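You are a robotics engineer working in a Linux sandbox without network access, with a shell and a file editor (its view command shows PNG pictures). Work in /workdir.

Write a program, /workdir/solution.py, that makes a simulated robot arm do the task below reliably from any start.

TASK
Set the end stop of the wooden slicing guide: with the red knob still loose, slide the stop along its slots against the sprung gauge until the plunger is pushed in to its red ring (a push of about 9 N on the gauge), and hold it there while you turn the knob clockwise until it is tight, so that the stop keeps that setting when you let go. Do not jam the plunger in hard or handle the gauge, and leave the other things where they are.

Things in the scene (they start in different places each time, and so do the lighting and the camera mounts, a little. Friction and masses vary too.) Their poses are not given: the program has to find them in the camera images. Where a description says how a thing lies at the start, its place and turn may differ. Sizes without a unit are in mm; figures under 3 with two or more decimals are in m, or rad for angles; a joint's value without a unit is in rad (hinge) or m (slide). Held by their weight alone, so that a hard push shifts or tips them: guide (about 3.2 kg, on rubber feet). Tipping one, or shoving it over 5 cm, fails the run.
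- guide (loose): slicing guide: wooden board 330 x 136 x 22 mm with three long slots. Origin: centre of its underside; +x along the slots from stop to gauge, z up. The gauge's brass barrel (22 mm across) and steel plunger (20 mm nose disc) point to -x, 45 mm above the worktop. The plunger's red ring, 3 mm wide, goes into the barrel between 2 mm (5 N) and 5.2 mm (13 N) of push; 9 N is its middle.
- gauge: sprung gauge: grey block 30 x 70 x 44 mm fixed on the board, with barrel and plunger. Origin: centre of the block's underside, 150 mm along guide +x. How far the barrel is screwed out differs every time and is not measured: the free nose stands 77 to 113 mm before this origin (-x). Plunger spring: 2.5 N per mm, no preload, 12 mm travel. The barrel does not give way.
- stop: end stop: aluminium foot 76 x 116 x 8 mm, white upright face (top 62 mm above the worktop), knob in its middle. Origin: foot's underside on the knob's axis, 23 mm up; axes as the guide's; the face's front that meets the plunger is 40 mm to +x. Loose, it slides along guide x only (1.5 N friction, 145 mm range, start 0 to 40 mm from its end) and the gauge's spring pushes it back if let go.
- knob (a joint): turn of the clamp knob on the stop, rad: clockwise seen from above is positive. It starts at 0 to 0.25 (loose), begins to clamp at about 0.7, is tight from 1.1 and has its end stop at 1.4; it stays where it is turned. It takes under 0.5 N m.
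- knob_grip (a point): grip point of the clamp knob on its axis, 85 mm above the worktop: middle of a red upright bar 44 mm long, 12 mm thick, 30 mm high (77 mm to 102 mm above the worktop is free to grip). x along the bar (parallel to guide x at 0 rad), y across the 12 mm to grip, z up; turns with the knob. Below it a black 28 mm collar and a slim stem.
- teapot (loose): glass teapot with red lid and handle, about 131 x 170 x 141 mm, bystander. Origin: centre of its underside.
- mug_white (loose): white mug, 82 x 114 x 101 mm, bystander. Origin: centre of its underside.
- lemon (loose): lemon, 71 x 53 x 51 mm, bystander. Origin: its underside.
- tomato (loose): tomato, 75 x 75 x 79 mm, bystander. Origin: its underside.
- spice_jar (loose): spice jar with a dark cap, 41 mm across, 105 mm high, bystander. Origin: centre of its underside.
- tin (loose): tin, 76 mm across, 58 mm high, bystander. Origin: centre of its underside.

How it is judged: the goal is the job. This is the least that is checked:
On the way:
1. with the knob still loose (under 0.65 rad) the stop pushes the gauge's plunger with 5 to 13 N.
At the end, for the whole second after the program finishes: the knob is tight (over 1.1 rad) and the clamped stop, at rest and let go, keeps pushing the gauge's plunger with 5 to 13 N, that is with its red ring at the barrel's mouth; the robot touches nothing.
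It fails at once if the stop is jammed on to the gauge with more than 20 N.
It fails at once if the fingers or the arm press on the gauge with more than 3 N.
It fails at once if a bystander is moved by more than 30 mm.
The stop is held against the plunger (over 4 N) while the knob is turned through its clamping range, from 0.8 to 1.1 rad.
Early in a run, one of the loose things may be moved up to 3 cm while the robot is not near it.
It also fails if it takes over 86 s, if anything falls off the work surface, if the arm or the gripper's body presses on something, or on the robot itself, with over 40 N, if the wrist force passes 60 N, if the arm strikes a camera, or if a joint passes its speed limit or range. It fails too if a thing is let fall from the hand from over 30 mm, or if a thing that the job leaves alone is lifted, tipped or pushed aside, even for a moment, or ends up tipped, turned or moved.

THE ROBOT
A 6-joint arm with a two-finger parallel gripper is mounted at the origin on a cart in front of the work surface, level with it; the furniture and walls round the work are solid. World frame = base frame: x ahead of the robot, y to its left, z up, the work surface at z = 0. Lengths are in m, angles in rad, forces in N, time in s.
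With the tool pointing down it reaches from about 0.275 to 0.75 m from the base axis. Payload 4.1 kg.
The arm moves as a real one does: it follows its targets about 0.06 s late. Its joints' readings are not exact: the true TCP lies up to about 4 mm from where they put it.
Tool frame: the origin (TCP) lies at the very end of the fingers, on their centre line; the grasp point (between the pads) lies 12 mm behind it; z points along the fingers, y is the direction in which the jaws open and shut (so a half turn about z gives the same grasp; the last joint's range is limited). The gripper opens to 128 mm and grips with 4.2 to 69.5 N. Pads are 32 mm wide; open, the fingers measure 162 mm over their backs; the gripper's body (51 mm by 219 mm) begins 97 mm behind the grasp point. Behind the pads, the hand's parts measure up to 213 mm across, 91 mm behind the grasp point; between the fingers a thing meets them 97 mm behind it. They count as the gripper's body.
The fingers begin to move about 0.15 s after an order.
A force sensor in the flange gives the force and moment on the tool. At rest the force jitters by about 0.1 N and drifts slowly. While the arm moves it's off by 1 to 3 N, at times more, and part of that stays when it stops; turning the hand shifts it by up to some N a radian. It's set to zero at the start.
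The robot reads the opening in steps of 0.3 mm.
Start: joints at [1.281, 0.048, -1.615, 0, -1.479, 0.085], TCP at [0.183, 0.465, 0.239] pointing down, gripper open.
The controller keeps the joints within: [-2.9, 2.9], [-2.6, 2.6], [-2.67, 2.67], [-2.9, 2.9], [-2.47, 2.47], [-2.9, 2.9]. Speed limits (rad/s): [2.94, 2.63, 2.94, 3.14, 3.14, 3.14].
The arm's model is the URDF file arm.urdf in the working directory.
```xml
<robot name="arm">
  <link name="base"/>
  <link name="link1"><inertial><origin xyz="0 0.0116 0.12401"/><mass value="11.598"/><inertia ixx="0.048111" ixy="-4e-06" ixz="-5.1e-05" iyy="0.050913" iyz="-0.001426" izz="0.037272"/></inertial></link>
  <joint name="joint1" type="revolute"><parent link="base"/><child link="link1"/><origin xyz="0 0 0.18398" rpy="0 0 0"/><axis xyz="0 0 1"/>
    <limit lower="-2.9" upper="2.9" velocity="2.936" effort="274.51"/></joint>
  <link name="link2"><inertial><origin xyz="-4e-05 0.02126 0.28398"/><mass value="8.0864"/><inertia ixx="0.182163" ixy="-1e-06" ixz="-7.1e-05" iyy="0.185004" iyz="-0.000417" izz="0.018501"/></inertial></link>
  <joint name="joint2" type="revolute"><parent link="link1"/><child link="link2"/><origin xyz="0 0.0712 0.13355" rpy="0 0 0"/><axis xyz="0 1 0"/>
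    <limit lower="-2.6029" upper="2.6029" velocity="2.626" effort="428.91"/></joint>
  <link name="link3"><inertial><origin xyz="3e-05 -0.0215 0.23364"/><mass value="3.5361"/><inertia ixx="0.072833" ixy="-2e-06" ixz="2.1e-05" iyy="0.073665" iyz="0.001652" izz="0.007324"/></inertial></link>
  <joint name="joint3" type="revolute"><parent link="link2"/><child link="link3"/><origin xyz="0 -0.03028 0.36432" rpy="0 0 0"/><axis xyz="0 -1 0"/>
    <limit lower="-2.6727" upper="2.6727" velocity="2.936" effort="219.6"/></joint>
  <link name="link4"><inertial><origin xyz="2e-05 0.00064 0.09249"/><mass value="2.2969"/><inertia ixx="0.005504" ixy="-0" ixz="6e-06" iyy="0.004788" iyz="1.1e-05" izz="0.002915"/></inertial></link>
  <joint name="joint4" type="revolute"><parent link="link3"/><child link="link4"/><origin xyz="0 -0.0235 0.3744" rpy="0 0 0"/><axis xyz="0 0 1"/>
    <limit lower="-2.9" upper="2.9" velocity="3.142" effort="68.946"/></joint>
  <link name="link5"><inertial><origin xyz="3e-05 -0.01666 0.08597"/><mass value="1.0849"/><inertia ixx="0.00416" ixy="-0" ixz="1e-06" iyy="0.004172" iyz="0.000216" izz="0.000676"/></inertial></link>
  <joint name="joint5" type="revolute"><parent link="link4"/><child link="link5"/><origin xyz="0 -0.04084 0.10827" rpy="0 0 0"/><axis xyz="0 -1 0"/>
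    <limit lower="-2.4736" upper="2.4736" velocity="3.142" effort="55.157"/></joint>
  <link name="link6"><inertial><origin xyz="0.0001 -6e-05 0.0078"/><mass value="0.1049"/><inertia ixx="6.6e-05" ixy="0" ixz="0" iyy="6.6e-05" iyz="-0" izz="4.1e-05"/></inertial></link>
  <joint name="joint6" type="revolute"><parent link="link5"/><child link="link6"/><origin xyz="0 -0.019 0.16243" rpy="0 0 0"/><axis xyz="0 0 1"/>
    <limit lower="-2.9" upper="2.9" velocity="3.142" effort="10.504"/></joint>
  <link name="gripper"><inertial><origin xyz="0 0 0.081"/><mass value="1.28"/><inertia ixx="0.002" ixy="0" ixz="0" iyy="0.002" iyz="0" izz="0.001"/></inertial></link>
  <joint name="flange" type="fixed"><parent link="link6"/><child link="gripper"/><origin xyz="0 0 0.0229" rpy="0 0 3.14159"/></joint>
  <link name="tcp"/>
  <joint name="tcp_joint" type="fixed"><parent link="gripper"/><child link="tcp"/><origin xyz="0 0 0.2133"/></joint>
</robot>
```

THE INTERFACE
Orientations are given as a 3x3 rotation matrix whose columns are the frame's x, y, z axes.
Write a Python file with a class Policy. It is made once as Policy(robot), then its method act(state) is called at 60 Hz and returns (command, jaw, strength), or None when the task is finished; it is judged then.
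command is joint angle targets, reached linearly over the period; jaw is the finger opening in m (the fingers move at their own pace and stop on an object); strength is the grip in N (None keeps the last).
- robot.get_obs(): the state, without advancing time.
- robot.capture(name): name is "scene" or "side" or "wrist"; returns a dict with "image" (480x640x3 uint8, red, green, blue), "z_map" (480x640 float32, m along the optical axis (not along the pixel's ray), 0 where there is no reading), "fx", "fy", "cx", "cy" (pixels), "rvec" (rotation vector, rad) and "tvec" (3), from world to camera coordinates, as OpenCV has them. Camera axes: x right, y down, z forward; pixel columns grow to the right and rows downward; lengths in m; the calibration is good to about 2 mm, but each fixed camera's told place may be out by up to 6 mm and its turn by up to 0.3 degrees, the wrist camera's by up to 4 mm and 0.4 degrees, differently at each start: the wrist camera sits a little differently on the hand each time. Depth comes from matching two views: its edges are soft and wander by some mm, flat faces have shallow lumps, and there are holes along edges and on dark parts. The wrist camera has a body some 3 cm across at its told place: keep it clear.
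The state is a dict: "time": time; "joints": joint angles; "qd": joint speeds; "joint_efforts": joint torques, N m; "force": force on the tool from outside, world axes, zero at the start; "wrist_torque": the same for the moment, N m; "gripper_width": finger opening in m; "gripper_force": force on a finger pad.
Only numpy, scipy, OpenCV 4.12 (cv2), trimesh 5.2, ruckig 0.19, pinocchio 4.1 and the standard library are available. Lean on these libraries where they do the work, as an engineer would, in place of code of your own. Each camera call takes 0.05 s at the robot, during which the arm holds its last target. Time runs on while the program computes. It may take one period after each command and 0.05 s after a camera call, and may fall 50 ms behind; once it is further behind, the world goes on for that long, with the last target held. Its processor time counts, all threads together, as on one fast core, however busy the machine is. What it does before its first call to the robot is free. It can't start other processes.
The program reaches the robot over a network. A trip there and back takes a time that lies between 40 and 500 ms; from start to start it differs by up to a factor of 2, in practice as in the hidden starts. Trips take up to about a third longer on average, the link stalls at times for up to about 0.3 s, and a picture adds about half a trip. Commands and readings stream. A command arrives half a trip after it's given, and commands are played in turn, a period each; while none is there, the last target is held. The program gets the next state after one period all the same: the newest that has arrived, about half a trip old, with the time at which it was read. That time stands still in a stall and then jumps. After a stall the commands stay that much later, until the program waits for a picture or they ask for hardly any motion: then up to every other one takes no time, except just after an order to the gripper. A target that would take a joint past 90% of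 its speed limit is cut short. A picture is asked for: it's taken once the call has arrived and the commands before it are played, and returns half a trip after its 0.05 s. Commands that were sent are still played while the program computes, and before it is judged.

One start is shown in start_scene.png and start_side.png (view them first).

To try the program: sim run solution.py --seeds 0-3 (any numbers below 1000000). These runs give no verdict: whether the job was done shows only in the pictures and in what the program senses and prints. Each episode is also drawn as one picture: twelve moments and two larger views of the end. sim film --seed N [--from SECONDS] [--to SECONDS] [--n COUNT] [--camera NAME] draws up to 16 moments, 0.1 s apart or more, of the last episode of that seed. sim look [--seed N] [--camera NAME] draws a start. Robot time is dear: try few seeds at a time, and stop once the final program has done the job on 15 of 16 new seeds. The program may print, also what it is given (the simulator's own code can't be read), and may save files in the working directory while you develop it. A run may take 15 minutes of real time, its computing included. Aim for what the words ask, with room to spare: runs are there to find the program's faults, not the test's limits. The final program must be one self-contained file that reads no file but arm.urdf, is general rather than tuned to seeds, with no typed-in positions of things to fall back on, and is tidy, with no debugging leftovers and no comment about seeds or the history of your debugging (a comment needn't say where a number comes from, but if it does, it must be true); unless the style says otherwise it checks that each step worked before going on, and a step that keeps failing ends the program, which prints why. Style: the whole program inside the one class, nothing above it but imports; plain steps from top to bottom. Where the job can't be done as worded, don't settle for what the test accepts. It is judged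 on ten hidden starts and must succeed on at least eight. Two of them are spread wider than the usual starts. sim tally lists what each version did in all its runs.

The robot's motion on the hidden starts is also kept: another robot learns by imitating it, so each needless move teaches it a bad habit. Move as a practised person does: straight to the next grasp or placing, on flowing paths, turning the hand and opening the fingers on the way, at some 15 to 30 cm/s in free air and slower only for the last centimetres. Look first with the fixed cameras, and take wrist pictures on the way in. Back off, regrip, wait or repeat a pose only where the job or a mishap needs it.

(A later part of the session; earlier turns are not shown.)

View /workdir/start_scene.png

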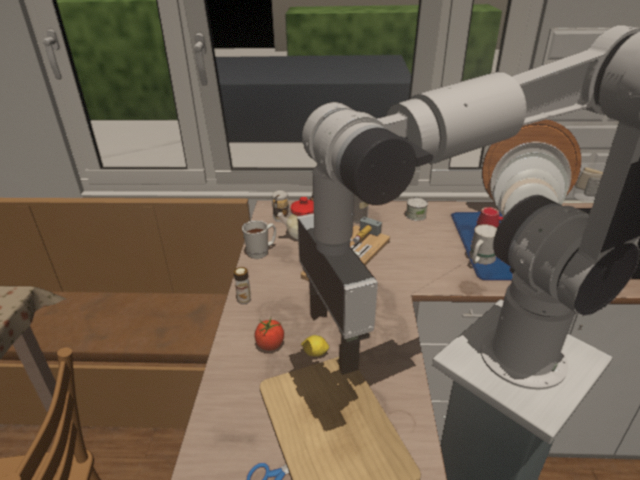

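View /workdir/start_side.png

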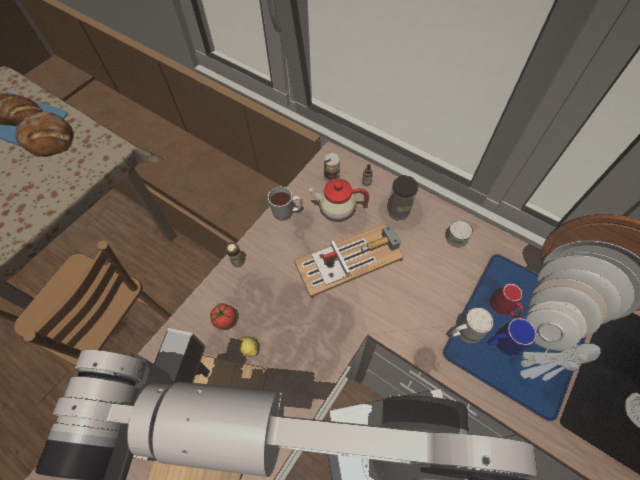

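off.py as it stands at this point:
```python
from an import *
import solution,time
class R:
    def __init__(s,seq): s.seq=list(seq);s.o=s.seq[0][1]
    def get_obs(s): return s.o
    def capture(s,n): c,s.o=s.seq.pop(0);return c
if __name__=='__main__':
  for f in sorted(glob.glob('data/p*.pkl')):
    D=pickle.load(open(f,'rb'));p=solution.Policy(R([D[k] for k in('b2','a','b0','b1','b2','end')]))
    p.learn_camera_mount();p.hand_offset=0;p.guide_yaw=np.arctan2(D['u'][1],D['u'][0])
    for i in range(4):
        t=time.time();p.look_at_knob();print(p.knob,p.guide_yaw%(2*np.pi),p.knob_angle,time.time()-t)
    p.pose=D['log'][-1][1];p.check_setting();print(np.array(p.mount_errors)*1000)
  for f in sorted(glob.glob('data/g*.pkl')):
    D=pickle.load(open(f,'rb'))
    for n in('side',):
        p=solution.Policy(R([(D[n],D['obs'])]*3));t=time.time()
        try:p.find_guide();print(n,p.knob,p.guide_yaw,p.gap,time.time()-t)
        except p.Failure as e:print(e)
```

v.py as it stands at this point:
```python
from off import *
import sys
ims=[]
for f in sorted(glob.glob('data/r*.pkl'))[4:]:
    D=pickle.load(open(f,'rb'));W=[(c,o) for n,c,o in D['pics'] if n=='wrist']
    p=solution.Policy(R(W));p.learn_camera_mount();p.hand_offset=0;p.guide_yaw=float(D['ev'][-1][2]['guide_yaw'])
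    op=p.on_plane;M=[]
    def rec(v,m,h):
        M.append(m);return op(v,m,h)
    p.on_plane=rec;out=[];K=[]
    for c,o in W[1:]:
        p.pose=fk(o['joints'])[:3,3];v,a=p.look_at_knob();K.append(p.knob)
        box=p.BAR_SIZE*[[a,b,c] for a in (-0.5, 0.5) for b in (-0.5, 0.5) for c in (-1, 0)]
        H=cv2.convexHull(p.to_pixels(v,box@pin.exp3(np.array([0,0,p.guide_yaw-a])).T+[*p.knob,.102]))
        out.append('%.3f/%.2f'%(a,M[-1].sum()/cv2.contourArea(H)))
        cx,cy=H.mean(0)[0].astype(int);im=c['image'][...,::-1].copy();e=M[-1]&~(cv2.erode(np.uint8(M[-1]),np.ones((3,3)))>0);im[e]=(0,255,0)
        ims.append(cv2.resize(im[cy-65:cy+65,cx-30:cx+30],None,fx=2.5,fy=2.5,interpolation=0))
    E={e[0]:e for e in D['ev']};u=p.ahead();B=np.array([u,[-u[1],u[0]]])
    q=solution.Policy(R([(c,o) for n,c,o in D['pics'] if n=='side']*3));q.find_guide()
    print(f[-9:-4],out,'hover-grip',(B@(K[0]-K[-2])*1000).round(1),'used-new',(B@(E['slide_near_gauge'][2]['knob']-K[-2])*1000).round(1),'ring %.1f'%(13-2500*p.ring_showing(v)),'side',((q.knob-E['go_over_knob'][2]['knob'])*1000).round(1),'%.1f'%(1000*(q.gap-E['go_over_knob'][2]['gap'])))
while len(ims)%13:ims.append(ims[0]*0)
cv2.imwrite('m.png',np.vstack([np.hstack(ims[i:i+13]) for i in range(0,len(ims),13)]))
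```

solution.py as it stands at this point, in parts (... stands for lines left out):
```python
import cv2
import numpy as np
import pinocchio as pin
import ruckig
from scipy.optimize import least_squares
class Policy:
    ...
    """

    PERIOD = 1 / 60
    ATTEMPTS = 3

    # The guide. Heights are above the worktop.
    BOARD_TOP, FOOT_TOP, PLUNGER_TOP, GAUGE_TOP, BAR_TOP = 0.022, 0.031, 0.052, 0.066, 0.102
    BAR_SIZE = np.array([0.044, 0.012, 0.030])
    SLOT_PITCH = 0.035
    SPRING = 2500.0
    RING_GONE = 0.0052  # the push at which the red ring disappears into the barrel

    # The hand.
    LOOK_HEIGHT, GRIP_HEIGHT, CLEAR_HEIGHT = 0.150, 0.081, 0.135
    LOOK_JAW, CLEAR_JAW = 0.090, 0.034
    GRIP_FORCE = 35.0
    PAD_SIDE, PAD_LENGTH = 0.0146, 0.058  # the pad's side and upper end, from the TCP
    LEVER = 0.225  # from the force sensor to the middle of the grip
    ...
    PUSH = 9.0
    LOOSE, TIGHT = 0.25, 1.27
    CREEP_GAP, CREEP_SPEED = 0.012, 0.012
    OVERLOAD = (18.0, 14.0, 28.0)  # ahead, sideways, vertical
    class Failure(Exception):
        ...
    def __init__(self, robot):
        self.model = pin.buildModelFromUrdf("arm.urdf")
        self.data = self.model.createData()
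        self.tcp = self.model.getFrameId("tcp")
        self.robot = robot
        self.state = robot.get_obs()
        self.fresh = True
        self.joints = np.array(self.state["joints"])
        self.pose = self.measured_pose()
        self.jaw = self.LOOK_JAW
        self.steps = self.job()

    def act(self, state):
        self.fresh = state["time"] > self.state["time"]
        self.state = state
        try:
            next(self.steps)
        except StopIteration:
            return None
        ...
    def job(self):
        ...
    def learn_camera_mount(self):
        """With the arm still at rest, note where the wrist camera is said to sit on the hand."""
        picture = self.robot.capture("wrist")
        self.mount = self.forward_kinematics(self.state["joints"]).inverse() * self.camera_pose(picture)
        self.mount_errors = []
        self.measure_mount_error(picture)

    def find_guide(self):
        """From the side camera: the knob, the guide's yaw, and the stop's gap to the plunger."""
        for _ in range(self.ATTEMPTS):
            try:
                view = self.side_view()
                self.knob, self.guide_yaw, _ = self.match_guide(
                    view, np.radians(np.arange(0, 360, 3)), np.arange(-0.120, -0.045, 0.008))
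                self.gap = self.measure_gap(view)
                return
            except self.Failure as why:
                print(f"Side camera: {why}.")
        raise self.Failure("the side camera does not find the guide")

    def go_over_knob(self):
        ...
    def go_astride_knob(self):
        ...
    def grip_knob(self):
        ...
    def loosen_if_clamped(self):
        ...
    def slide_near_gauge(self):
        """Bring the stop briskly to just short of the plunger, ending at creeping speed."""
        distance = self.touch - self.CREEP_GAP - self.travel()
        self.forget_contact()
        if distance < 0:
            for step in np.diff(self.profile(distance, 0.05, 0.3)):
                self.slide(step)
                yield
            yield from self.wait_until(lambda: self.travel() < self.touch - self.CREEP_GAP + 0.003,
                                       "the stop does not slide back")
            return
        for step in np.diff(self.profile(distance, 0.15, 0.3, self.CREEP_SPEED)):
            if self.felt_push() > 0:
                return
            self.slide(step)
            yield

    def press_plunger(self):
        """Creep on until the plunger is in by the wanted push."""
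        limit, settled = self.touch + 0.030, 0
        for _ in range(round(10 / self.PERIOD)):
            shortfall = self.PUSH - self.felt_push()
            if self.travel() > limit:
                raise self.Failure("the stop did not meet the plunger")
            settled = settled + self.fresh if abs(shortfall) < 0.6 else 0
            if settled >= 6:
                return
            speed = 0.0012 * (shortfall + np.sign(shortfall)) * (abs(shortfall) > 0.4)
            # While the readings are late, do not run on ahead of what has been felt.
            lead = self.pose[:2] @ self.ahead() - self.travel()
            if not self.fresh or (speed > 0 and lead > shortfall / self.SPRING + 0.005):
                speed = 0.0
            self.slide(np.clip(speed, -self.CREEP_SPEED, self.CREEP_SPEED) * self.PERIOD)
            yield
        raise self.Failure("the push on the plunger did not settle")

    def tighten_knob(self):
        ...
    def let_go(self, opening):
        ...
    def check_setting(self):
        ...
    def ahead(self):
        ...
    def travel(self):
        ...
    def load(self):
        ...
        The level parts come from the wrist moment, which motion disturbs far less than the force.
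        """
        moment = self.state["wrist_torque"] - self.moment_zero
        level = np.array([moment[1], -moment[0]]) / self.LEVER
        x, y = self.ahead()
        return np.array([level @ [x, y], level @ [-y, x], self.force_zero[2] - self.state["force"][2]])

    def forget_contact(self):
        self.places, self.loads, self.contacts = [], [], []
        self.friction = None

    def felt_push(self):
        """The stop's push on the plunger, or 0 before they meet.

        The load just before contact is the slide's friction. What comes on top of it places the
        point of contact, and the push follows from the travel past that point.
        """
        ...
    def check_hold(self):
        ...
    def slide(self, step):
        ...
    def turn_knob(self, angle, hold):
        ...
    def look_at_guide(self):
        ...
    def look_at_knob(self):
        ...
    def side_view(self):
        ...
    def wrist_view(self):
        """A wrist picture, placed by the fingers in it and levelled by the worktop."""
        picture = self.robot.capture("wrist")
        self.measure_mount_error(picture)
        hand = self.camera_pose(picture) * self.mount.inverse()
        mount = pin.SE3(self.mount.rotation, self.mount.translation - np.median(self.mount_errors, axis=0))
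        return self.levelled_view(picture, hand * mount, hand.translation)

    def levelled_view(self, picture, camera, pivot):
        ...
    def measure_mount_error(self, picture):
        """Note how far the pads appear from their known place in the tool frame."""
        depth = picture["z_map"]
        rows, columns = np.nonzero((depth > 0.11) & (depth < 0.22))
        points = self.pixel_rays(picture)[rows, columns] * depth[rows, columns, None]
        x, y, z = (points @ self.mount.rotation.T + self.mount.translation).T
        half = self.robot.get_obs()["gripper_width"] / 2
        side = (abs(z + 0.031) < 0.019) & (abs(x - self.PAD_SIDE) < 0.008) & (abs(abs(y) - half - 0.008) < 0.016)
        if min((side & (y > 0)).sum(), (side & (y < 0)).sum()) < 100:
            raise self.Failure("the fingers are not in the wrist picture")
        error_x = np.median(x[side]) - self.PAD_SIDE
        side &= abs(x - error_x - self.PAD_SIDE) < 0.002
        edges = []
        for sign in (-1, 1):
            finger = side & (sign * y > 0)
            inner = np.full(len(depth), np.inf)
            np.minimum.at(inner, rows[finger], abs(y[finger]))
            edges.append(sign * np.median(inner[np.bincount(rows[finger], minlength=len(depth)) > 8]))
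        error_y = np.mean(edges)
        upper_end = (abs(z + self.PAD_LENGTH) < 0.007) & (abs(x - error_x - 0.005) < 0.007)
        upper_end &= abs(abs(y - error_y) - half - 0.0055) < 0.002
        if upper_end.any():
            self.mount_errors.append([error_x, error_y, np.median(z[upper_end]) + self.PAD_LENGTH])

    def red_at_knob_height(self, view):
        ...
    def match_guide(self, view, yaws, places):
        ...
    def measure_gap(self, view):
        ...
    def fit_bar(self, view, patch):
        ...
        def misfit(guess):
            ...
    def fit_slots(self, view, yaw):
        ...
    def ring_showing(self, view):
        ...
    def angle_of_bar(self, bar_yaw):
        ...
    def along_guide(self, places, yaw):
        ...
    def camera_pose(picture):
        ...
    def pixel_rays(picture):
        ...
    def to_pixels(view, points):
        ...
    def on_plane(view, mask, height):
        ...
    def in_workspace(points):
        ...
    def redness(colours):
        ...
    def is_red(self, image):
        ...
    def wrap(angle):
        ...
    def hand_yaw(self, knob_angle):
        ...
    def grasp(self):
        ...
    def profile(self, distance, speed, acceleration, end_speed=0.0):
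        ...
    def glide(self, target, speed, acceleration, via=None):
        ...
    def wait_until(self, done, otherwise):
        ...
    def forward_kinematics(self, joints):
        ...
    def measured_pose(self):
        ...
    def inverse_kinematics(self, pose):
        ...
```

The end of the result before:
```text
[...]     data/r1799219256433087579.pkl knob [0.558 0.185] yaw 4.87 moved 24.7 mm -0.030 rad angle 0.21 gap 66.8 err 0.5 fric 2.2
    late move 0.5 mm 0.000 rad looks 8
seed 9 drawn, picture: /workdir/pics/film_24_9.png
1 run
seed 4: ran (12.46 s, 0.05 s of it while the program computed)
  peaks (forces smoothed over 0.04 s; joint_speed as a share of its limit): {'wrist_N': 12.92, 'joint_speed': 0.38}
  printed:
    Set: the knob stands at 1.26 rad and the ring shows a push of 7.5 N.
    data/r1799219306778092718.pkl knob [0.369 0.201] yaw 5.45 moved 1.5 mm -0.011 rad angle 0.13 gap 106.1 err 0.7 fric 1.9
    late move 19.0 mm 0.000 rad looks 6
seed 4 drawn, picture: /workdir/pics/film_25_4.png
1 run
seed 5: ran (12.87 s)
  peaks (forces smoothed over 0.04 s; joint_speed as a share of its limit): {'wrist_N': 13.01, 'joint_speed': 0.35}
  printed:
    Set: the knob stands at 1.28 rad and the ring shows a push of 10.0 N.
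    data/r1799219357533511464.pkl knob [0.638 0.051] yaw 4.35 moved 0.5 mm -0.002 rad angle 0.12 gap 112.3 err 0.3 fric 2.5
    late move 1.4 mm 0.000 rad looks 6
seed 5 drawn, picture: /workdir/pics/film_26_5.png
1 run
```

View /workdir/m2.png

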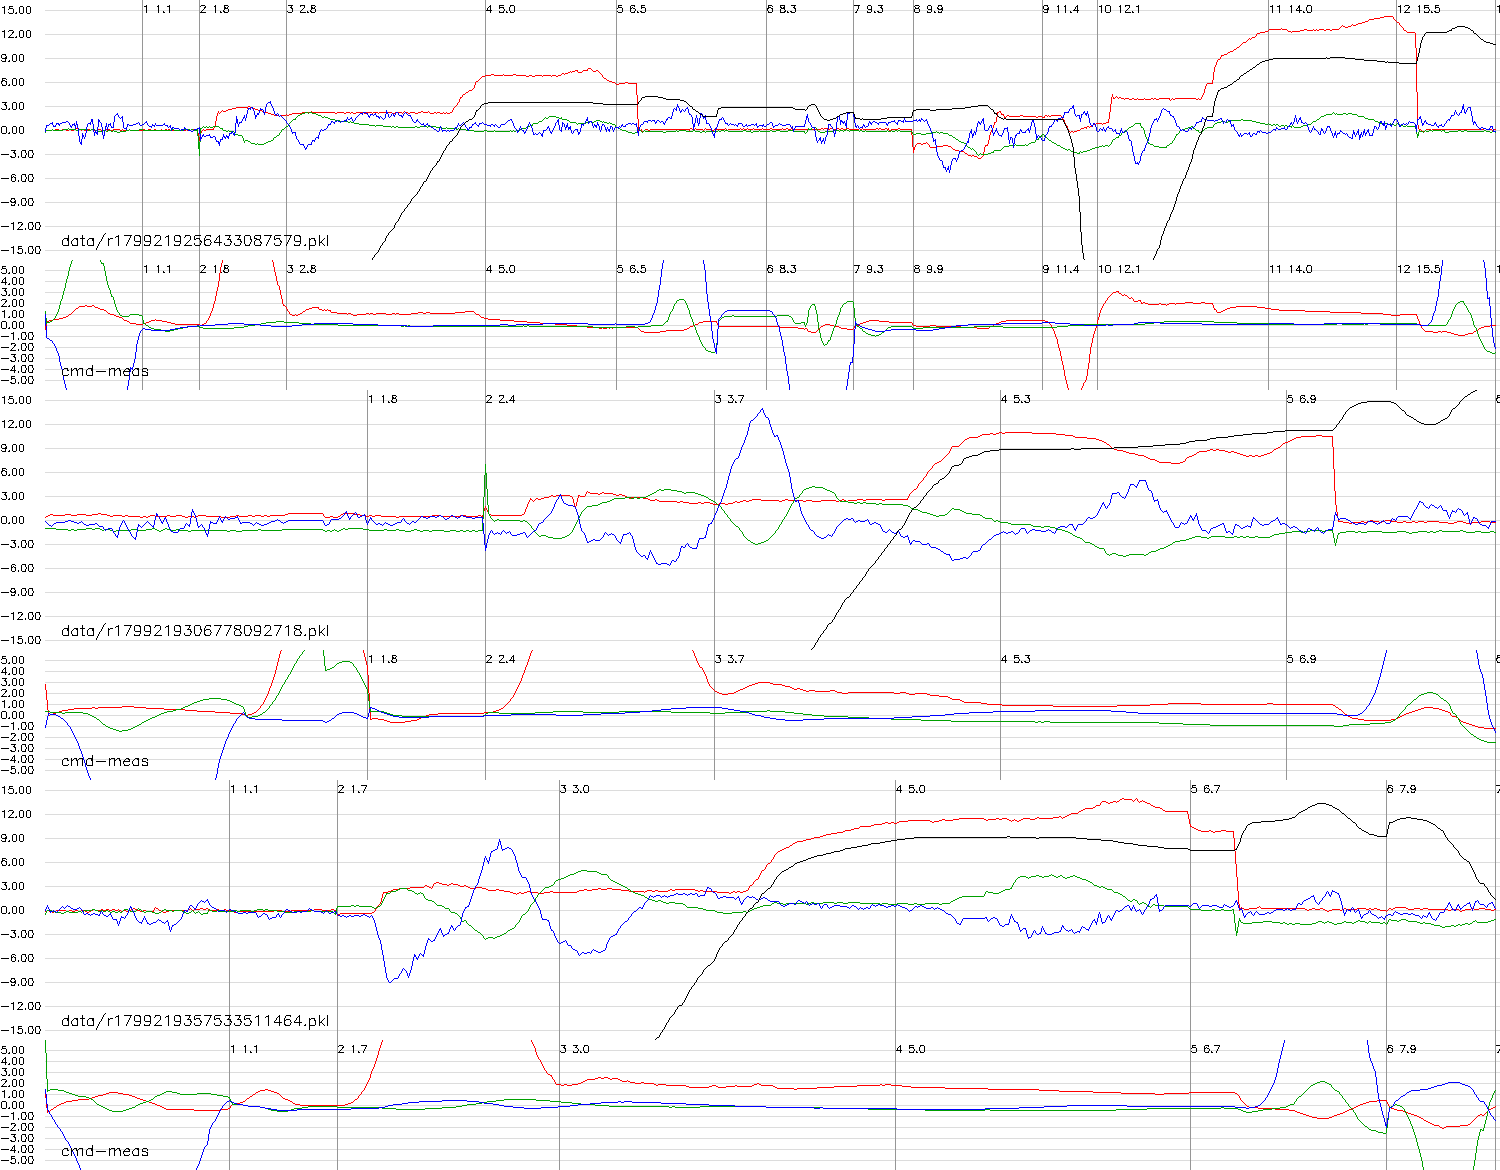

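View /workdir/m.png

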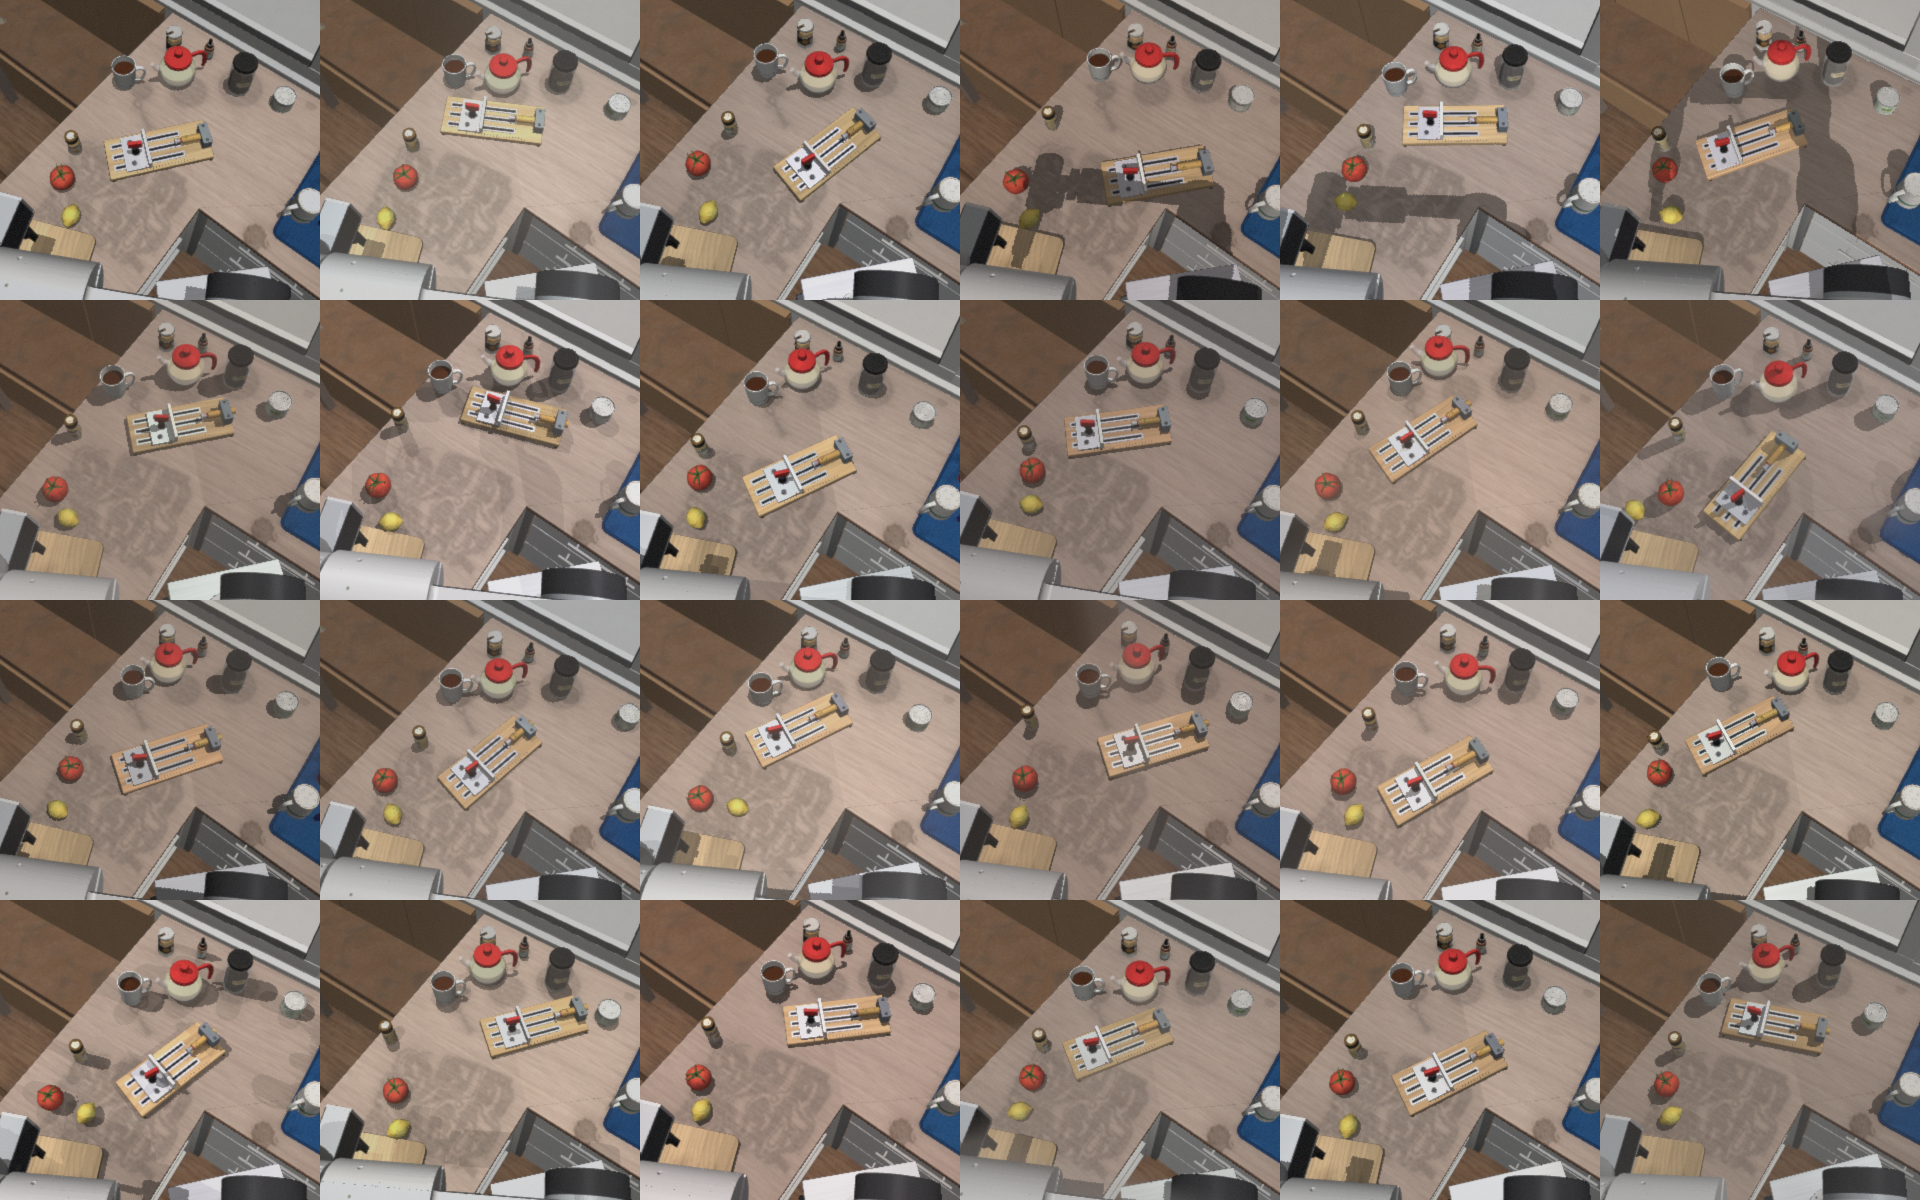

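```bash
cd /workdir; cat > v.py <<'E'
from off import *
V=[]
for f in sorted(glob.glob('data/r*.pkl'))[8:14]:
    D=pickle.load(open(f,'rb'));W=[(c,o) for n,c,o in D['pics'] if n=='wrist']
    p=solution.Policy(R([W[0],W[-2]]));p.learn_camera_mount();p.guide_yaw=float(D['ev'][-1][2]['guide_yaw']);p.pose=fk(W[-2][1]['joints'])[:3,3]
    v,a=p.look_at_knob();V.append((p,v,p.knob.copy()))
for L,Wd in((44,12),(42.5,11.5),(41.5,11.5),(40.5,11.5)):
    out=[];full=[]
    for p,v,k0 in V:
        p.BAR_SIZE=np.array([L,Wd,30])/1000;patch=p.red_at_knob_height(v)&(np.linalg.norm(v['points'][...,:2]-p.pose[:2],axis=2)<.055)
        k,_=p.fit_bar(v,patch);z=v['z_map'].copy();z[325:]=.1;k2,_=p.fit_bar(dict(v,z_map=z),patch)
        out.append((k2-k)@p.ahead()*1000);full.append((k-k0)@p.ahead()*1000)
    print(L,np.round(out,2),np.round(full,2))
E
python v.py
```

```text
44 [1.55 1.8  1.33 1.32 1.43 1.51] [0. 0. 0. 0. 0. 0.]
42.5 [0.82 1.06 0.64 0.64 0.74 0.76] [-0. -0. -0.  0. -0. -0.]
41.5 [0.36 0.6  0.2  0.21 0.32 0.3 ] [-0.01 -0.01 -0.01 -0.   -0.01 -0.01]
40.5 [-0.08  0.14 -0.23 -0.21 -0.09 -0.15] [-0.01 -0.01 -0.01 -0.01 -0.02 -0.01]
```

```bash
cd /workdir; python - <<'E'
import re
s=open('solution.py').read()
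def rep(a,b):
    global s
    assert s.count(a)==1,a
    s=s.replace(a,b)
rep('BAR_SIZE = np.array([0.044, 0.012, 0.030])','BAR_SIZE = np.array([0.041, 0.012, 0.030])  # its rounded ends make the 44 mm bar look shorter')
rep('''        limit, settled = self.touch + 0.030, 0
''','''        settled = 0
''')
rep('''            if self.travel() > limit:
                raise self.Failure("the stop did not meet the plunger")
''','')
rep('''        self.mount_errors = []
        self.measure_mount_error(picture)
''','''        self.measure_mount_error(picture)
''')
rep('''        self.jaw = self.LOOK_JAW
        self.steps''','''        self.jaw = self.LOOK_JAW

        self.mount, self.mount_errors = None, []  # the wrist camera on the hand
        self.knob = self.knob_angle = self.guide_yaw = self.worktop = None
        self.hand_offset = None  # the hand's yaw less the guide's, with the knob at 0
        self.gap = None  # from the stop's face to the plunger
        self.touch = None  # the hand's travel at which they meet
        self.force_zero = self.moment_zero = self.friction = None
        self.places, self.loads, self.contacts = [], [], []
        self.steps''')
rep('''        if upper_end.any():
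            self.mount_errors.append''','''        if not upper_end.any():
            raise self.Failure("the pads are not in the wrist picture")
        self.mount_errors.append''')
rep('''    def forget_contact(self):
        self.places, self.loads, self.contacts = [], [], []
        self.friction = None

''','')
rep('''        self.forget_contact()
''','''        self.places, self.loads, self.contacts, self.friction = [], [], [], None
''')
rep('''                self.knob, self.guide_yaw, _ = self.match_guide(
                    view, np.radians(np.arange(0, 360, 3)), np.arange(-0.120, -0.045, 0.008))''','''                self.knob, self.guide_yaw, _ = self.match_guide(
                    view, np.radians(np.arange(0, 360, 3)), np.arange(-0.120, -0.045, 0.008))''')
open('solution.py','w').write(s)
E
cat solution.py; awk 'length>115' solution.py
```

```text
import cv2
import numpy as np
import pinocchio as pin
import ruckig
from scipy.optimize import least_squares


class Policy:
    """Grips the knob, slides the stop on to the gauge by feel, and turns the knob tight.

    The hand always points down, so its pose is (x, y, z, yaw). Lengths are in m, angles in rad,
    forces in N. The steps are generators that yield once per control period.
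    """

    PERIOD = 1 / 60
    ATTEMPTS = 3

    # The guide. Heights are above the worktop.
    BOARD_TOP, FOOT_TOP, PLUNGER_TOP, GAUGE_TOP, BAR_TOP = 0.022, 0.031, 0.052, 0.066, 0.102
    BAR_SIZE = np.array([0.041, 0.012, 0.030])  # its rounded ends make the 44 mm bar look shorter
    SLOT_PITCH = 0.035
    SPRING = 2500.0
    RING_GONE = 0.0052  # the push at which the red ring disappears into the barrel

    # The hand.
    LOOK_HEIGHT, GRIP_HEIGHT, CLEAR_HEIGHT = 0.150, 0.081, 0.135
    LOOK_JAW, CLEAR_JAW = 0.090, 0.034
    GRIP_FORCE = 35.0
    PAD_SIDE, PAD_LENGTH = 0.0146, 0.058  # the pad's side and upper end, from the TCP
    LEVER = 0.225  # from the force sensor to the middle of the grip

    # The job.
    PUSH = 9.0
    LOOSE, TIGHT = 0.25, 1.27
    CREEP_GAP, CREEP_SPEED = 0.012, 0.012
    OVERLOAD = (18.0, 14.0, 28.0)  # ahead, sideways, vertical

    class Failure(Exception):
        """A step did not work."""

    def __init__(self, robot):
        self.model = pin.buildModelFromUrdf("arm.urdf")
        self.data = self.model.createData()
        self.tcp = self.model.getFrameId("tcp")
        self.robot = robot
        self.state = robot.get_obs()
        self.fresh = True
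        self.joints = np.array(self.state["joints"])
        self.pose = self.measured_pose()
        self.jaw = self.LOOK_JAW

        self.mount, self.mount_errors = None, []  # the wrist camera on the hand
        self.knob = self.knob_angle = self.guide_yaw = self.worktop = None
        self.hand_offset = None  # the hand's yaw less the guide's, with the knob at 0
        self.gap = None  # from the stop's face to the plunger
        self.touch = None  # the hand's travel at which they meet
        self.force_zero = self.moment_zero = self.friction = None
        self.places, self.loads, self.contacts = [], [], []
        self.steps = self.job()

    def act(self, state):
        self.fresh = state["time"] > self.state["time"]
        self.state = state
        try:
            next(self.steps)
        except StopIteration:
            return None
        except self.Failure as why:
            print(f"Gave up: {why}.")
            return None
        self.joints = self.inverse_kinematics(self.pose)
        return self.joints, self.jaw, self.GRIP_FORCE

    # ------------------------------------------------------------------ the job

    def job(self):
        self.learn_camera_mount()
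        self.find_guide()
        yield from self.go_over_knob()
        for attempt in range(1, self.ATTEMPTS + 1):
            try:
                yield from self.go_astride_knob()
                yield from self.grip_knob()
                yield from self.loosen_if_clamped()
                yield from self.slide_near_gauge()
                yield from self.press_plunger()
                yield from self.tighten_knob()
                yield from self.let_go(self.CLEAR_JAW)
                yield from self.check_setting()
                return
            except self.Failure as why:
                print(f"Attempt {attempt}: {why}.")
                yield from self.let_go(self.LOOK_JAW)
        raise self.Failure(f"the stop is not set after {self.ATTEMPTS} attempts")

    def learn_camera_mount(self):
        """With the arm still at rest, note where the wrist camera is said to sit on the hand."""
        picture = self.robot.capture("wrist")
        self.mount = self.forward_kinematics(self.state["joints"]).inverse() * self.camera_pose(picture)
        self.measure_mount_error(picture)

    def find_guide(self):
        """From the side camera: the knob, the guide's yaw, and the stop's gap to the plunger."""
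        for _ in range(self.ATTEMPTS):
            try:
                view = self.side_view()
                self.knob, self.guide_yaw, _ = self.match_guide(
                    view, np.radians(np.arange(0, 360, 3)), np.arange(-0.120, -0.045, 0.008))
                self.gap = self.measure_gap(view)
                return
            except self.Failure as why:
                print(f"Side camera: {why}.")
        raise self.Failure("the side camera does not find the guide")

    def go_over_knob(self):
        """Of the two ways to hold the bar, take the nearer that leaves the last joint room."""
        swing = np.arctan2(self.knob[1], self.knob[0]) - np.arctan2(self.pose[1], self.pose[0])
        turns = (self.guide_yaw - self.pose[3]) % np.pi + np.pi * np.arange(-2, 2)
        last_joint = self.joints[5] + swing - turns
        turn = min(turns[(last_joint > -2.4) & (last_joint < 1.0)], key=abs)
        self.hand_offset = self.pose[3] + turn - self.guide_yaw
        yield from self.glide([*self.knob, self.LOOK_HEIGHT, self.hand_yaw(0.0)], 0.28, 0.6)

    def go_astride_knob(self):
        """Come down round the bar with the fingers wide, and look again in case it has moved."""
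        self.look_at_guide()
        for _ in range(self.ATTEMPTS):
            grasp = self.grasp()
            above = grasp + [0, 0, (self.pose[2] - grasp[2]) / 2, 0]
            start_force = self.state["force"][2]
            for _ in self.glide(grasp, 0.15, 0.35, via=above):
                if self.state["force"][2] - start_force > 12:
                    raise self.Failure("the fingers met something on the way down")
                yield
            _, angle = self.look_at_knob()
            if abs(angle - self.knob_angle) > 0.04:  # nothing has touched the knob: the guide has turned
                self.guide_yaw -= angle - self.knob_angle
            if np.linalg.norm(self.knob - self.pose[:2]) < 0.004:
                return
        raise self.Failure("the knob does not come between the fingers")

    def grip_knob(self):
        """Close the fingers, taking out what little misalignment is left as they travel."""
        at_rest = self.robot.get_obs()
        self.force_zero, self.moment_zero = at_rest["force"], at_rest["wrist_torque"]
        self.touch = self.knob @ self.ahead() + self.gap
        self.jaw = 0.0
        yield from self.glide(self.grasp(), 0.05, 0.35)
        yield from self.wait_until(lambda: self.state["gripper_force"] > 0.8 * self.GRIP_FORCE,
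                                   "the fingers did not close on the knob")
        self.check_hold()

    def loosen_if_clamped(self):
        if self.knob_angle > 0.5:
            yield from self.turn_knob(self.LOOSE, hold=None)

    def slide_near_gauge(self):
        """Bring the stop briskly to just short of the plunger, ending at creeping speed."""
        distance = self.touch - self.CREEP_GAP - self.travel()
        self.places, self.loads, self.contacts, self.friction = [], [], [], None
        if distance < 0:
            for step in np.diff(self.profile(distance, 0.05, 0.3)):
                self.slide(step)
                yield
            yield from self.wait_until(lambda: self.travel() < self.touch - self.CREEP_GAP + 0.003,
                                       "the stop does not slide back")
            return
        for step in np.diff(self.profile(distance, 0.15, 0.3, self.CREEP_SPEED)):
            if self.felt_push() > 0:
                return
            self.slide(step)
            yield

    def press_plunger(self):
        """Creep on until the plunger is in by the wanted push."""
        settled = 0
        for _ in range(round(10 / self.PERIOD)):
            shortfall = self.PUSH - self.felt_push()
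            settled = settled + self.fresh if abs(shortfall) < 0.6 else 0
            if settled >= 6:
                return
            speed = 0.0012 * (shortfall + np.sign(shortfall)) * (abs(shortfall) > 0.4)
            # While the readings are late, do not run on ahead of what has been felt.
            lead = self.pose[:2] @ self.ahead() - self.travel()
            if not self.fresh or (speed > 0 and lead > shortfall / self.SPRING + 0.005):
                speed = 0.0
            self.slide(np.clip(speed, -self.CREEP_SPEED, self.CREEP_SPEED) * self.PERIOD)
            yield
        raise self.Failure("the push on the plunger did not settle")

    def tighten_knob(self):
        """Turn with a little less than the sliding load, so that friction keeps the stop still."""
        yield from self.turn_knob(self.TIGHT, hold=self.friction + self.PUSH - 1.0)
        yield from self.wait_until(lambda: abs(self.wrap(self.measured_pose()[3] - self.pose[3])) < 0.03,
                                   "the knob did not turn all the way")

    def let_go(self, opening):
        if self.jaw == 0.0:
            self.gap = self.touch - self.travel()
        self.jaw = opening
        yield from self.wait_until(lambda: self.state["gripper_width"] > 0.022, "the fingers did not open")
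        yield from self.glide([*self.pose[:2], max(self.pose[2], self.CLEAR_HEIGHT), self.pose[3]], 0.2, 0.6)
        yield from self.wait_until(lambda: abs(self.state["gripper_width"] - opening) < 0.002,
                                   "the fingers did not open")

    def check_setting(self):
        """With the hand off: the knob must stand tight and the ring at the barrel's mouth."""
        view, angle = self.look_at_knob()
        if np.linalg.norm(self.knob - self.pose[:2]) > 0.008:  # moved: the fingers may hide the ring
            yield from self.glide([*self.knob, *self.pose[2:]], 0.15, 0.6)
            view, angle = self.look_at_knob()
        push = self.SPRING * (self.RING_GONE - self.ring_showing(view))
        if angle < 1.14:
            raise self.Failure(f"the knob stands at only {angle:.2f} rad")
        if not 6.3 < push < 12.0:
            raise self.Failure(f"the ring shows a push of {push:.1f} N")
        print(f"Set: the knob stands at {angle:.2f} rad and the ring shows a push of {push:.1f} N.")

    # ------------------------------------------------------------------ feeling

    def ahead(self):
        """The way along the slots towards the gauge."""
        return np.array([np.cos(self.guide_yaw), np.sin(self.guide_yaw)])

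    def travel(self):
        """The hand's measured place along the slots."""
        return self.measured_pose()[:2] @ self.ahead()

    def load(self):
        """The hand's force on the knob: ahead, to the left and upwards.

        The level parts come from the wrist moment, which motion disturbs far less than the force.
        """
        moment = self.state["wrist_torque"] - self.moment_zero
        level = np.array([moment[1], -moment[0]]) / self.LEVER
        x, y = self.ahead()
        return np.array([level @ [x, y], level @ [-y, x], self.force_zero[2] - self.state["force"][2]])

    def felt_push(self):
        """The stop's push on the plunger, or 0 before they meet.

        The load just before contact is the slide's friction. What comes on top of it places the
        point of contact, and the push follows from the travel past that point.
        """
        place, load = self.travel(), self.load()[0]
        if not self.places or place > self.places[-1] + 0.0001:
            self.places.append(place)
            self.loads.append(load)
            free = np.array(self.loads)[abs(place - 0.005 - np.array(self.places)) < 0.003]
            if not self.contacts and len(free) > 0 and place > self.places[0] + 0.004:
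                self.friction = np.median(free)
            if self.friction is not None and load > self.friction + 2.5:
                self.contacts.append(place - (load - self.friction) / self.SPRING)
                self.touch = np.median(self.contacts[-12:])
            else:
                self.contacts.clear()
        return self.SPRING * (place - self.touch) if self.contacts else 0.0

    def check_hold(self):
        if abs(self.state["gripper_width"] - self.BAR_SIZE[1]) > 0.003:
            raise self.Failure("the bar is not flat between the fingers")
        if (abs(self.load()) > self.OVERLOAD).any():
            raise self.Failure("the load on the knob is too high")

    def slide(self, step):
        """Step along the slots, giving way to sideways and vertical load."""
        self.check_hold()
        _, left, up = -0.0003 * self.PERIOD * self.fresh * self.load()
        x, y = self.ahead()
        self.pose = self.pose + [step * x - left * y, step * y + left * x, up, 0]

    def turn_knob(self, angle, hold):
        """Turn the knob to `angle`, keeping up a force of `hold` towards the gauge if given."""
        for step in np.diff(self.profile(angle - self.knob_angle, 1.1, 3.0)):
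            shortfall = 0.0 if hold is None else (hold - self.load()[0]) * self.fresh
            self.slide(0.0005 * shortfall * self.PERIOD)
            self.knob_angle += step
            self.pose[3] = self.hand_yaw(self.knob_angle)
            yield
            if abs(self.state["wrist_torque"][2] - self.moment_zero[2]) > 1.5:
                raise self.Failure("the knob will not turn")

    # ------------------------------------------------------------------ seeing

    def look_at_guide(self):
        """From above the knob: its place and turn, the way the slots run, the worktop's height."""
        view = self.wrist_view()
        _, yaw, patch = self.match_guide(
            view, self.guide_yaw + np.radians(np.arange(-18, 19, 1.5)), np.arange(-0.120, 0.045, 0.008))
        self.knob, bar_yaw = self.fit_bar(view, patch)
        self.guide_yaw = self.fit_slots(view, yaw)
        self.knob_angle = self.angle_of_bar(bar_yaw)
        self.worktop = view["level"]

    def look_at_knob(self):
        """Find the knob close under the hand. Gives the view and the knob's turn."""
        view = self.wrist_view()
        patch = self.red_at_knob_height(view)
        patch[patch] = np.linalg.norm(view["points"][patch][:, :2] - self.pose[:2], axis=1) < 0.055
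        self.knob, bar_yaw = self.fit_bar(view, patch)
        return view, self.angle_of_bar(bar_yaw)

    def side_view(self):
        """The side camera's picture, levelled by the worktop."""
        picture = self.robot.capture("side")
        return self.levelled_view(picture, self.camera_pose(picture), np.zeros(3))

    def wrist_view(self):
        """A wrist picture, placed by the fingers in it and levelled by the worktop."""
        picture = self.robot.capture("wrist")
        self.measure_mount_error(picture)
        hand = self.camera_pose(picture) * self.mount.inverse()
        mount = pin.SE3(self.mount.rotation, self.mount.translation - np.median(self.mount_errors, axis=0))
        return self.levelled_view(picture, hand * mount, hand.translation)

    def levelled_view(self, picture, camera, pivot):
        """World rays and points, tilted about `pivot` and shifted to put the worktop at z = 0."""
        rays, depth = self.pixel_rays(picture), picture["z_map"]
        sample = (rays[::4, ::4] * depth[::4, ::4, None])[depth[::4, ::4] > 0]
        sample = sample @ camera.rotation.T + camera.translation
        sample = sample[self.in_workspace(sample) & (abs(sample[:, 2]) < 0.015)]
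        if len(sample) < 100:
            raise self.Failure("the worktop is not in view")
        terms = np.c_[sample[:, :2] - pivot[:2], np.ones(len(sample))]
        plane = np.zeros(3)
        for tolerance in (0.012, 0.006, 0.004):
            flat = abs(sample[:, 2] - terms @ plane) < tolerance
            plane = np.linalg.lstsq(terms[flat], sample[flat, 2], rcond=None)[0]
        upright = pin.exp3(np.array([-plane[1], plane[0], 0.0]))
        turn = upright @ camera.rotation
        eye = pivot + upright @ (camera.translation - pivot) - [0, 0, plane[2]]
        rays = cv2.transform(rays, turn)
        points = np.float32(eye) + rays * depth[..., None]
        return dict(picture, eye=eye, turn=turn, rays=rays, points=points, level=plane[2],
                    usable=(depth > 0) & self.in_workspace(points), red=self.is_red(picture["image"]))

    def measure_mount_error(self, picture):
        """Note how far the pads appear from their known place in the tool frame."""
        depth = picture["z_map"]
        rows, columns = np.nonzero((depth > 0.11) & (depth < 0.22))
        points = self.pixel_rays(picture)[rows, columns] * depth[rows, columns, None]
        x, y, z = (points @ self.mount.rotation.T + self.mount.translation).T
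        half = self.robot.get_obs()["gripper_width"] / 2
        side = (abs(z + 0.031) < 0.019) & (abs(x - self.PAD_SIDE) < 0.008) & (abs(abs(y) - half - 0.008) < 0.016)
        if min((side & (y > 0)).sum(), (side & (y < 0)).sum()) < 100:
            raise self.Failure("the fingers are not in the wrist picture")
        error_x = np.median(x[side]) - self.PAD_SIDE
        side &= abs(x - error_x - self.PAD_SIDE) < 0.002
        edges = []
        for sign in (-1, 1):
            finger = side & (sign * y > 0)
            inner = np.full(len(depth), np.inf)
            np.minimum.at(inner, rows[finger], abs(y[finger]))
            edges.append(sign * np.median(inner[np.bincount(rows[finger], minlength=len(depth)) > 8]))
        error_y = np.mean(edges)
        upper_end = (abs(z + self.PAD_LENGTH) < 0.007) & (abs(x - error_x - 0.005) < 0.007)
        upper_end &= abs(abs(y - error_y) - half - 0.0055) < 0.002
        if not upper_end.any():
            raise self.Failure("the pads are not in the wrist picture")
        self.mount_errors.append([error_x, error_y, np.median(z[upper_end]) + self.PAD_LENGTH])

    def red_at_knob_height(self, view):
        return view["red"] & view["usable"] & (abs(view["points"][..., 2] - 0.095) < 0.018)

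    def match_guide(self, view, yaws, places):
        """Try the guide's heights round every red patch that could be the knob; keep the best.

        `places` are the knob's possible places along the board. Gives the knob, yaw and patch.
        """
        count, labels, stats, _ = cv2.connectedComponentsWithStats(np.uint8(self.red_at_knob_height(view)))
        points = view["points"]
        low = points[view["usable"] & (abs(points[..., 2] - 0.03) < 0.05)]
        cos, sin = np.float32([np.cos(yaws), np.sin(yaws)])[..., None]
        best_score, best = 0.6, None
        for label in 1 + np.flatnonzero(stats[1:, cv2.CC_STAT_AREA] >= 8):
            patch = labels == label
            red = points[patch][:, :2]
            if not 0.018 < np.ptp(red, axis=0).max() < 0.065:
                continue
            knob = np.median(red, axis=0)
            near = low[abs(low[:, :2] - knob).max(axis=1) < 0.30]
            near = near[:: 1 + len(near) // 3000]
            dx, dy = (near[:, :2] - knob).T
            x, y = cos * dx + sin * dy, abs(cos * dy - sin * dx)
            which, point = np.nonzero(y < 0.088)
            x, y, z = x[which, point], y[which, point], near[point, 2]
            for place in np.float32(places):
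                height = self.BOARD_TOP * ((abs(x + place) < 0.165) & (y < 0.068))
                height[(abs(x) < 0.038) & (y < 0.058)] = self.FOOT_TOP
                height[(abs(x + place - 0.150) < 0.015) & (y < 0.035)] = self.GAUGE_TOP
                inside = abs(x + place) < 0.185
                fitting = np.bincount(which, inside & (abs(z - height) < 0.008), len(yaws))
                score = fitting / np.maximum(np.bincount(which, inside, len(yaws)), 100)
                if score.max() > best_score:
                    best_score, best = score.max(), (np.float64(knob), yaws[score.argmax()], patch)
        if best is None:
            raise self.Failure("the guide is not in view")
        return best

    def measure_gap(self, view):
        """The distance from the stop's face to the plunger's nose."""
        points = view["points"][view["usable"]]
        (x, y), z = self.along_guide(points[:, :2], self.guide_yaw), points[:, 2]
        face = x[(abs(x - 0.036) < 0.015) & (abs(abs(y) - 0.038) < 0.016) & (abs(z - 0.056) < 0.014)]
        plunger = x[(x > 0.065) & (x < 0.24) & (abs(y) < 0.018) & (abs(z - 0.048) < 0.014)]
        if len(face) < 5 or len(plunger) < 10:
            raise self.Failure("the stop's face or the plunger is not in view")
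        return np.sort(plunger)[2] - np.median(face) - 0.006

    def fit_bar(self, view, patch):
        """Fit the bar's outline to the red pixels round `patch`. Gives its centre and yaw.

        Both are cut off at the row where the gripper's body begins to hide the view.
        """
        body = (view["z_map"] > 0) & (view["z_map"] < 0.12)
        last_row = np.argmax(body.mean(axis=1) > 0.6) - 6
        window = np.float32([[0, 0], [640, 0], [640, last_row - 0.5], [0, last_row - 0.5]])
        red = view["red"] & (cv2.dilate(np.uint8(patch), np.ones((19, 19), np.uint8)) > 0)
        red[last_row:] = False
        if red.sum() < 300:
            raise self.Failure("the knob is not in view")
        seen = cv2.moments(np.uint8(red), binaryImage=True)
        box = self.BAR_SIZE * [[a, b, c] for a in (-0.5, 0.5) for b in (-0.5, 0.5) for c in (-1, 0)]

        def misfit(guess):
            corners = box @ pin.exp3(np.array([0, 0, guess[2]])).T + [*guess[:2], self.BAR_TOP]
            area, outline = cv2.intersectConvexConvex(cv2.convexHull(self.to_pixels(view, corners)), window)
            if area <= 0:
                raise self.Failure("the knob is not in view")
            shapes = cv2.moments(outline), seen
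            centres = [np.array([m["m10"], m["m01"]]) / m["m00"] for m in shapes]
            headings = [np.arctan2(2 * m["mu11"], m["mu20"] - m["mu02"]) for m in shapes]
            return [*(centres[0] - centres[1]), 10 * self.wrap(headings[0] - headings[1])]

        top = self.on_plane(view, red, self.BAR_TOP)
        length = np.linalg.eigh(np.cov(top.T))[1][:, 1]
        start = np.array([*top.mean(axis=0), np.arctan2(length[1], length[0])]) - 1
        fit = start + least_squares(lambda change: misfit(start + change), np.ones(3),
                                    diff_step=1e-4, x_scale=[0.002, 0.002, 0.1]).x
        return fit[:2], fit[2]

    def fit_slots(self, view, yaw):
        """Refine the guide's yaw from the dark slots in the board, if enough of them shows."""
        grey = cv2.cvtColor(view["image"], cv2.COLOR_RGB2GRAY)
        dark = grey < 0.55 * cv2.morphologyEx(grey, cv2.MORPH_CLOSE, np.ones((15, 15), np.uint8))
        on_board = ~view["usable"] | (abs(view["points"][..., 2] - self.BOARD_TOP) < 0.006)
        on_board = cv2.erode(np.uint8(on_board), np.ones((5, 5), np.uint8)) > 0
        seen = self.on_plane(view, dark & on_board, self.BOARD_TOP)
        shift = 0.0
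        for tolerance in (0.012, 0.008, 0.006):
            x, y = self.along_guide(seen, yaw)
            off = y - np.clip(np.round(y / self.SLOT_PITCH), -1, 1) * self.SLOT_PITCH
            slots = (abs(off - shift) < tolerance) & (abs(x) < 0.18)
            if slots.sum() < 100 or np.std(x[slots]) < 0.02:
                break
            slope, shift = np.polyfit(x[slots], off[slots], 1)
            yaw += slope
        return yaw

    def ring_showing(self, view):
        """The length from the start of the red ring to the brass, along the plunger's top."""
        step = 0.0001
        x, y = np.meshgrid(np.arange(0.050, 0.070, step), np.linspace(-0.002, 0.002, 7))
        cos, sin = self.ahead()
        strip = np.dstack([self.knob[0] + cos * x - sin * y, self.knob[1] + sin * x + cos * y,
                           np.full(x.shape, self.PLUNGER_TOP)])
        colours = cv2.remap(np.float32(view["image"]), self.to_pixels(view, strip), None, cv2.INTER_LINEAR)
        colours = colours.mean(axis=0)
        light = colours[:, 0] + 1  # dividing by it takes out the shadows
        pink, yellow = self.redness(colours) / light, (colours[:, 1] - colours[:, 2]) / light
        brass = yellow > 0.5 * np.median(yellow[-50:])
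        if np.median(yellow[-50:]) < 0.15 or brass.all():
            raise self.Failure("the barrel's mouth is not in view")
        mouth = np.flatnonzero(~brass)[-1]
        if pink[:mouth + 1].max() < 0.1:
            return 0.0
        return step * (mouth - np.argmax(pink > 0.5 * pink[:mouth + 1].max()))

    def angle_of_bar(self, bar_yaw):
        """The knob's clockwise turn; the bar looks the same after half a turn."""
        return (self.guide_yaw - bar_yaw + np.pi / 4) % np.pi - np.pi / 4

    def along_guide(self, places, yaw):
        """World places as distances from the knob, along and across a guide at `yaw`."""
        return np.array([[np.cos(yaw), np.sin(yaw)], [-np.sin(yaw), np.cos(yaw)]]) @ (places - self.knob).T

    @staticmethod
    def camera_pose(picture):
        return pin.SE3(pin.exp3(np.ravel(picture["rvec"])), np.ravel(picture["tvec"])).inverse()

    @staticmethod
    def pixel_rays(picture):
        """Every pixel's ray per unit of depth, in the camera's axes."""
        rays = np.ones((*picture["z_map"].shape, 3), np.float32)
        rays[..., 0] = (np.arange(rays.shape[1]) - picture["cx"]) / picture["fx"]
        rays[..., 1] = (np.arange(rays.shape[0])[:, None] - picture["cy"]) / picture["fy"]
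        return rays

    @staticmethod
    def to_pixels(view, points):
        local = (points - view["eye"]) @ view["turn"]
        return np.float32(local[..., :2] / local[..., 2:] * [view["fx"], view["fy"]] + [view["cx"], view["cy"]])

    @staticmethod
    def on_plane(view, mask, height):
        """Where the masked pixels' rays meet the level plane at `height`."""
        rays = view["rays"][mask]
        return view["eye"][:2] + rays[:, :2] * (height - view["eye"][2]) / rays[:, 2:]

    @staticmethod
    def in_workspace(points):
        return (points[..., 0] > 0.1) & (points[..., 0] ** 2 + points[..., 1] ** 2 < 0.95 ** 2)

    @staticmethod
    def redness(colours):
        """High for red only: wood and brass score none, and white glare does not change it."""
        red, green, blue = np.moveaxis(np.float32(colours), -1, 0)
        return red - green - abs(green - blue)

    def is_red(self, image):
        redness = cv2.GaussianBlur(self.redness(image), (3, 3), 0.6)
        red = redness > np.maximum(15, 0.4 * cv2.dilate(redness, np.ones((3, 3), np.uint8)))
        return cv2.morphologyEx(np.uint8(red), cv2.MORPH_CLOSE, np.ones((3, 3), np.uint8)) > 0

    @staticmethod
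    def wrap(angle):
        return (angle + np.pi) % (2 * np.pi) - np.pi

    # ------------------------------------------------------------------ moving

    def hand_yaw(self, knob_angle):
        return self.guide_yaw + self.hand_offset - knob_angle

    def grasp(self):
        """The hand's pose for gripping the bar as last seen."""
        return np.array([*self.knob, self.worktop + self.GRIP_HEIGHT, self.hand_yaw(self.knob_angle)])

    def profile(self, distance, speed, acceleration, end_speed=0.0):
        """A jerk-limited run from rest at 0 to `distance`, sampled once per period."""
        request, run = ruckig.InputParameter(1), ruckig.Trajectory(1)
        request.current_position, request.target_position = [0.0], [distance]
        request.target_velocity, request.max_velocity = [end_speed], [speed]
        request.max_acceleration, request.max_jerk = [acceleration], [6 * acceleration]
        ruckig.Ruckig(1).calculate(request, run)
        times = np.arange(0, run.duration + self.PERIOD, self.PERIOD)
        return np.array([run.at_time(time)[0][0] for time in times])

    def glide(self, target, speed, acceleration, via=None):
        """Carry the hand to `target`, straight or on a curve that bends towards `via`."""
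        start, target = self.pose, np.array(target)
        via = (start + target) / 2 if via is None else via
        length = max(np.linalg.norm((target - start)[:3]), 0.15 * abs(target[3] - start[3]), 1e-4)
        for share in self.profile(length, speed, acceleration)[1:] / length:
            self.pose = (1 - share) ** 2 * start + 2 * share * (1 - share) * via + share ** 2 * target
            yield

    def wait_until(self, done, otherwise):
        for _ in range(round(2.5 / self.PERIOD)):
            if done():
                return
            yield
        raise self.Failure(otherwise)

    def forward_kinematics(self, joints):
        pin.framesForwardKinematics(self.model, self.data, np.asarray(joints))
        return self.data.oMf[self.tcp].copy()

    def measured_pose(self):
        hand = self.forward_kinematics(self.state["joints"])
        return np.array([*hand.translation, np.arctan2(hand.rotation[1, 0], hand.rotation[0, 0])])

    def inverse_kinematics(self, pose):
        cos, sin = np.cos(pose[3]), np.sin(pose[3])
        turn = np.array([[cos, sin, 0], [sin, -cos, 0], [0, 0, -1]])
        joints = self.joints.copy()
        for _ in range(3):
            hand = self.forward_kinematics(joints)
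            error = np.r_[pose[:3] - hand.translation, pin.log3(turn @ hand.rotation.T)]
            jacobian = pin.computeFrameJacobian(self.model, self.data, joints, self.tcp, pin.LOCAL_WORLD_ALIGNED)
            joints += np.linalg.solve(jacobian, error)
        return joints
```

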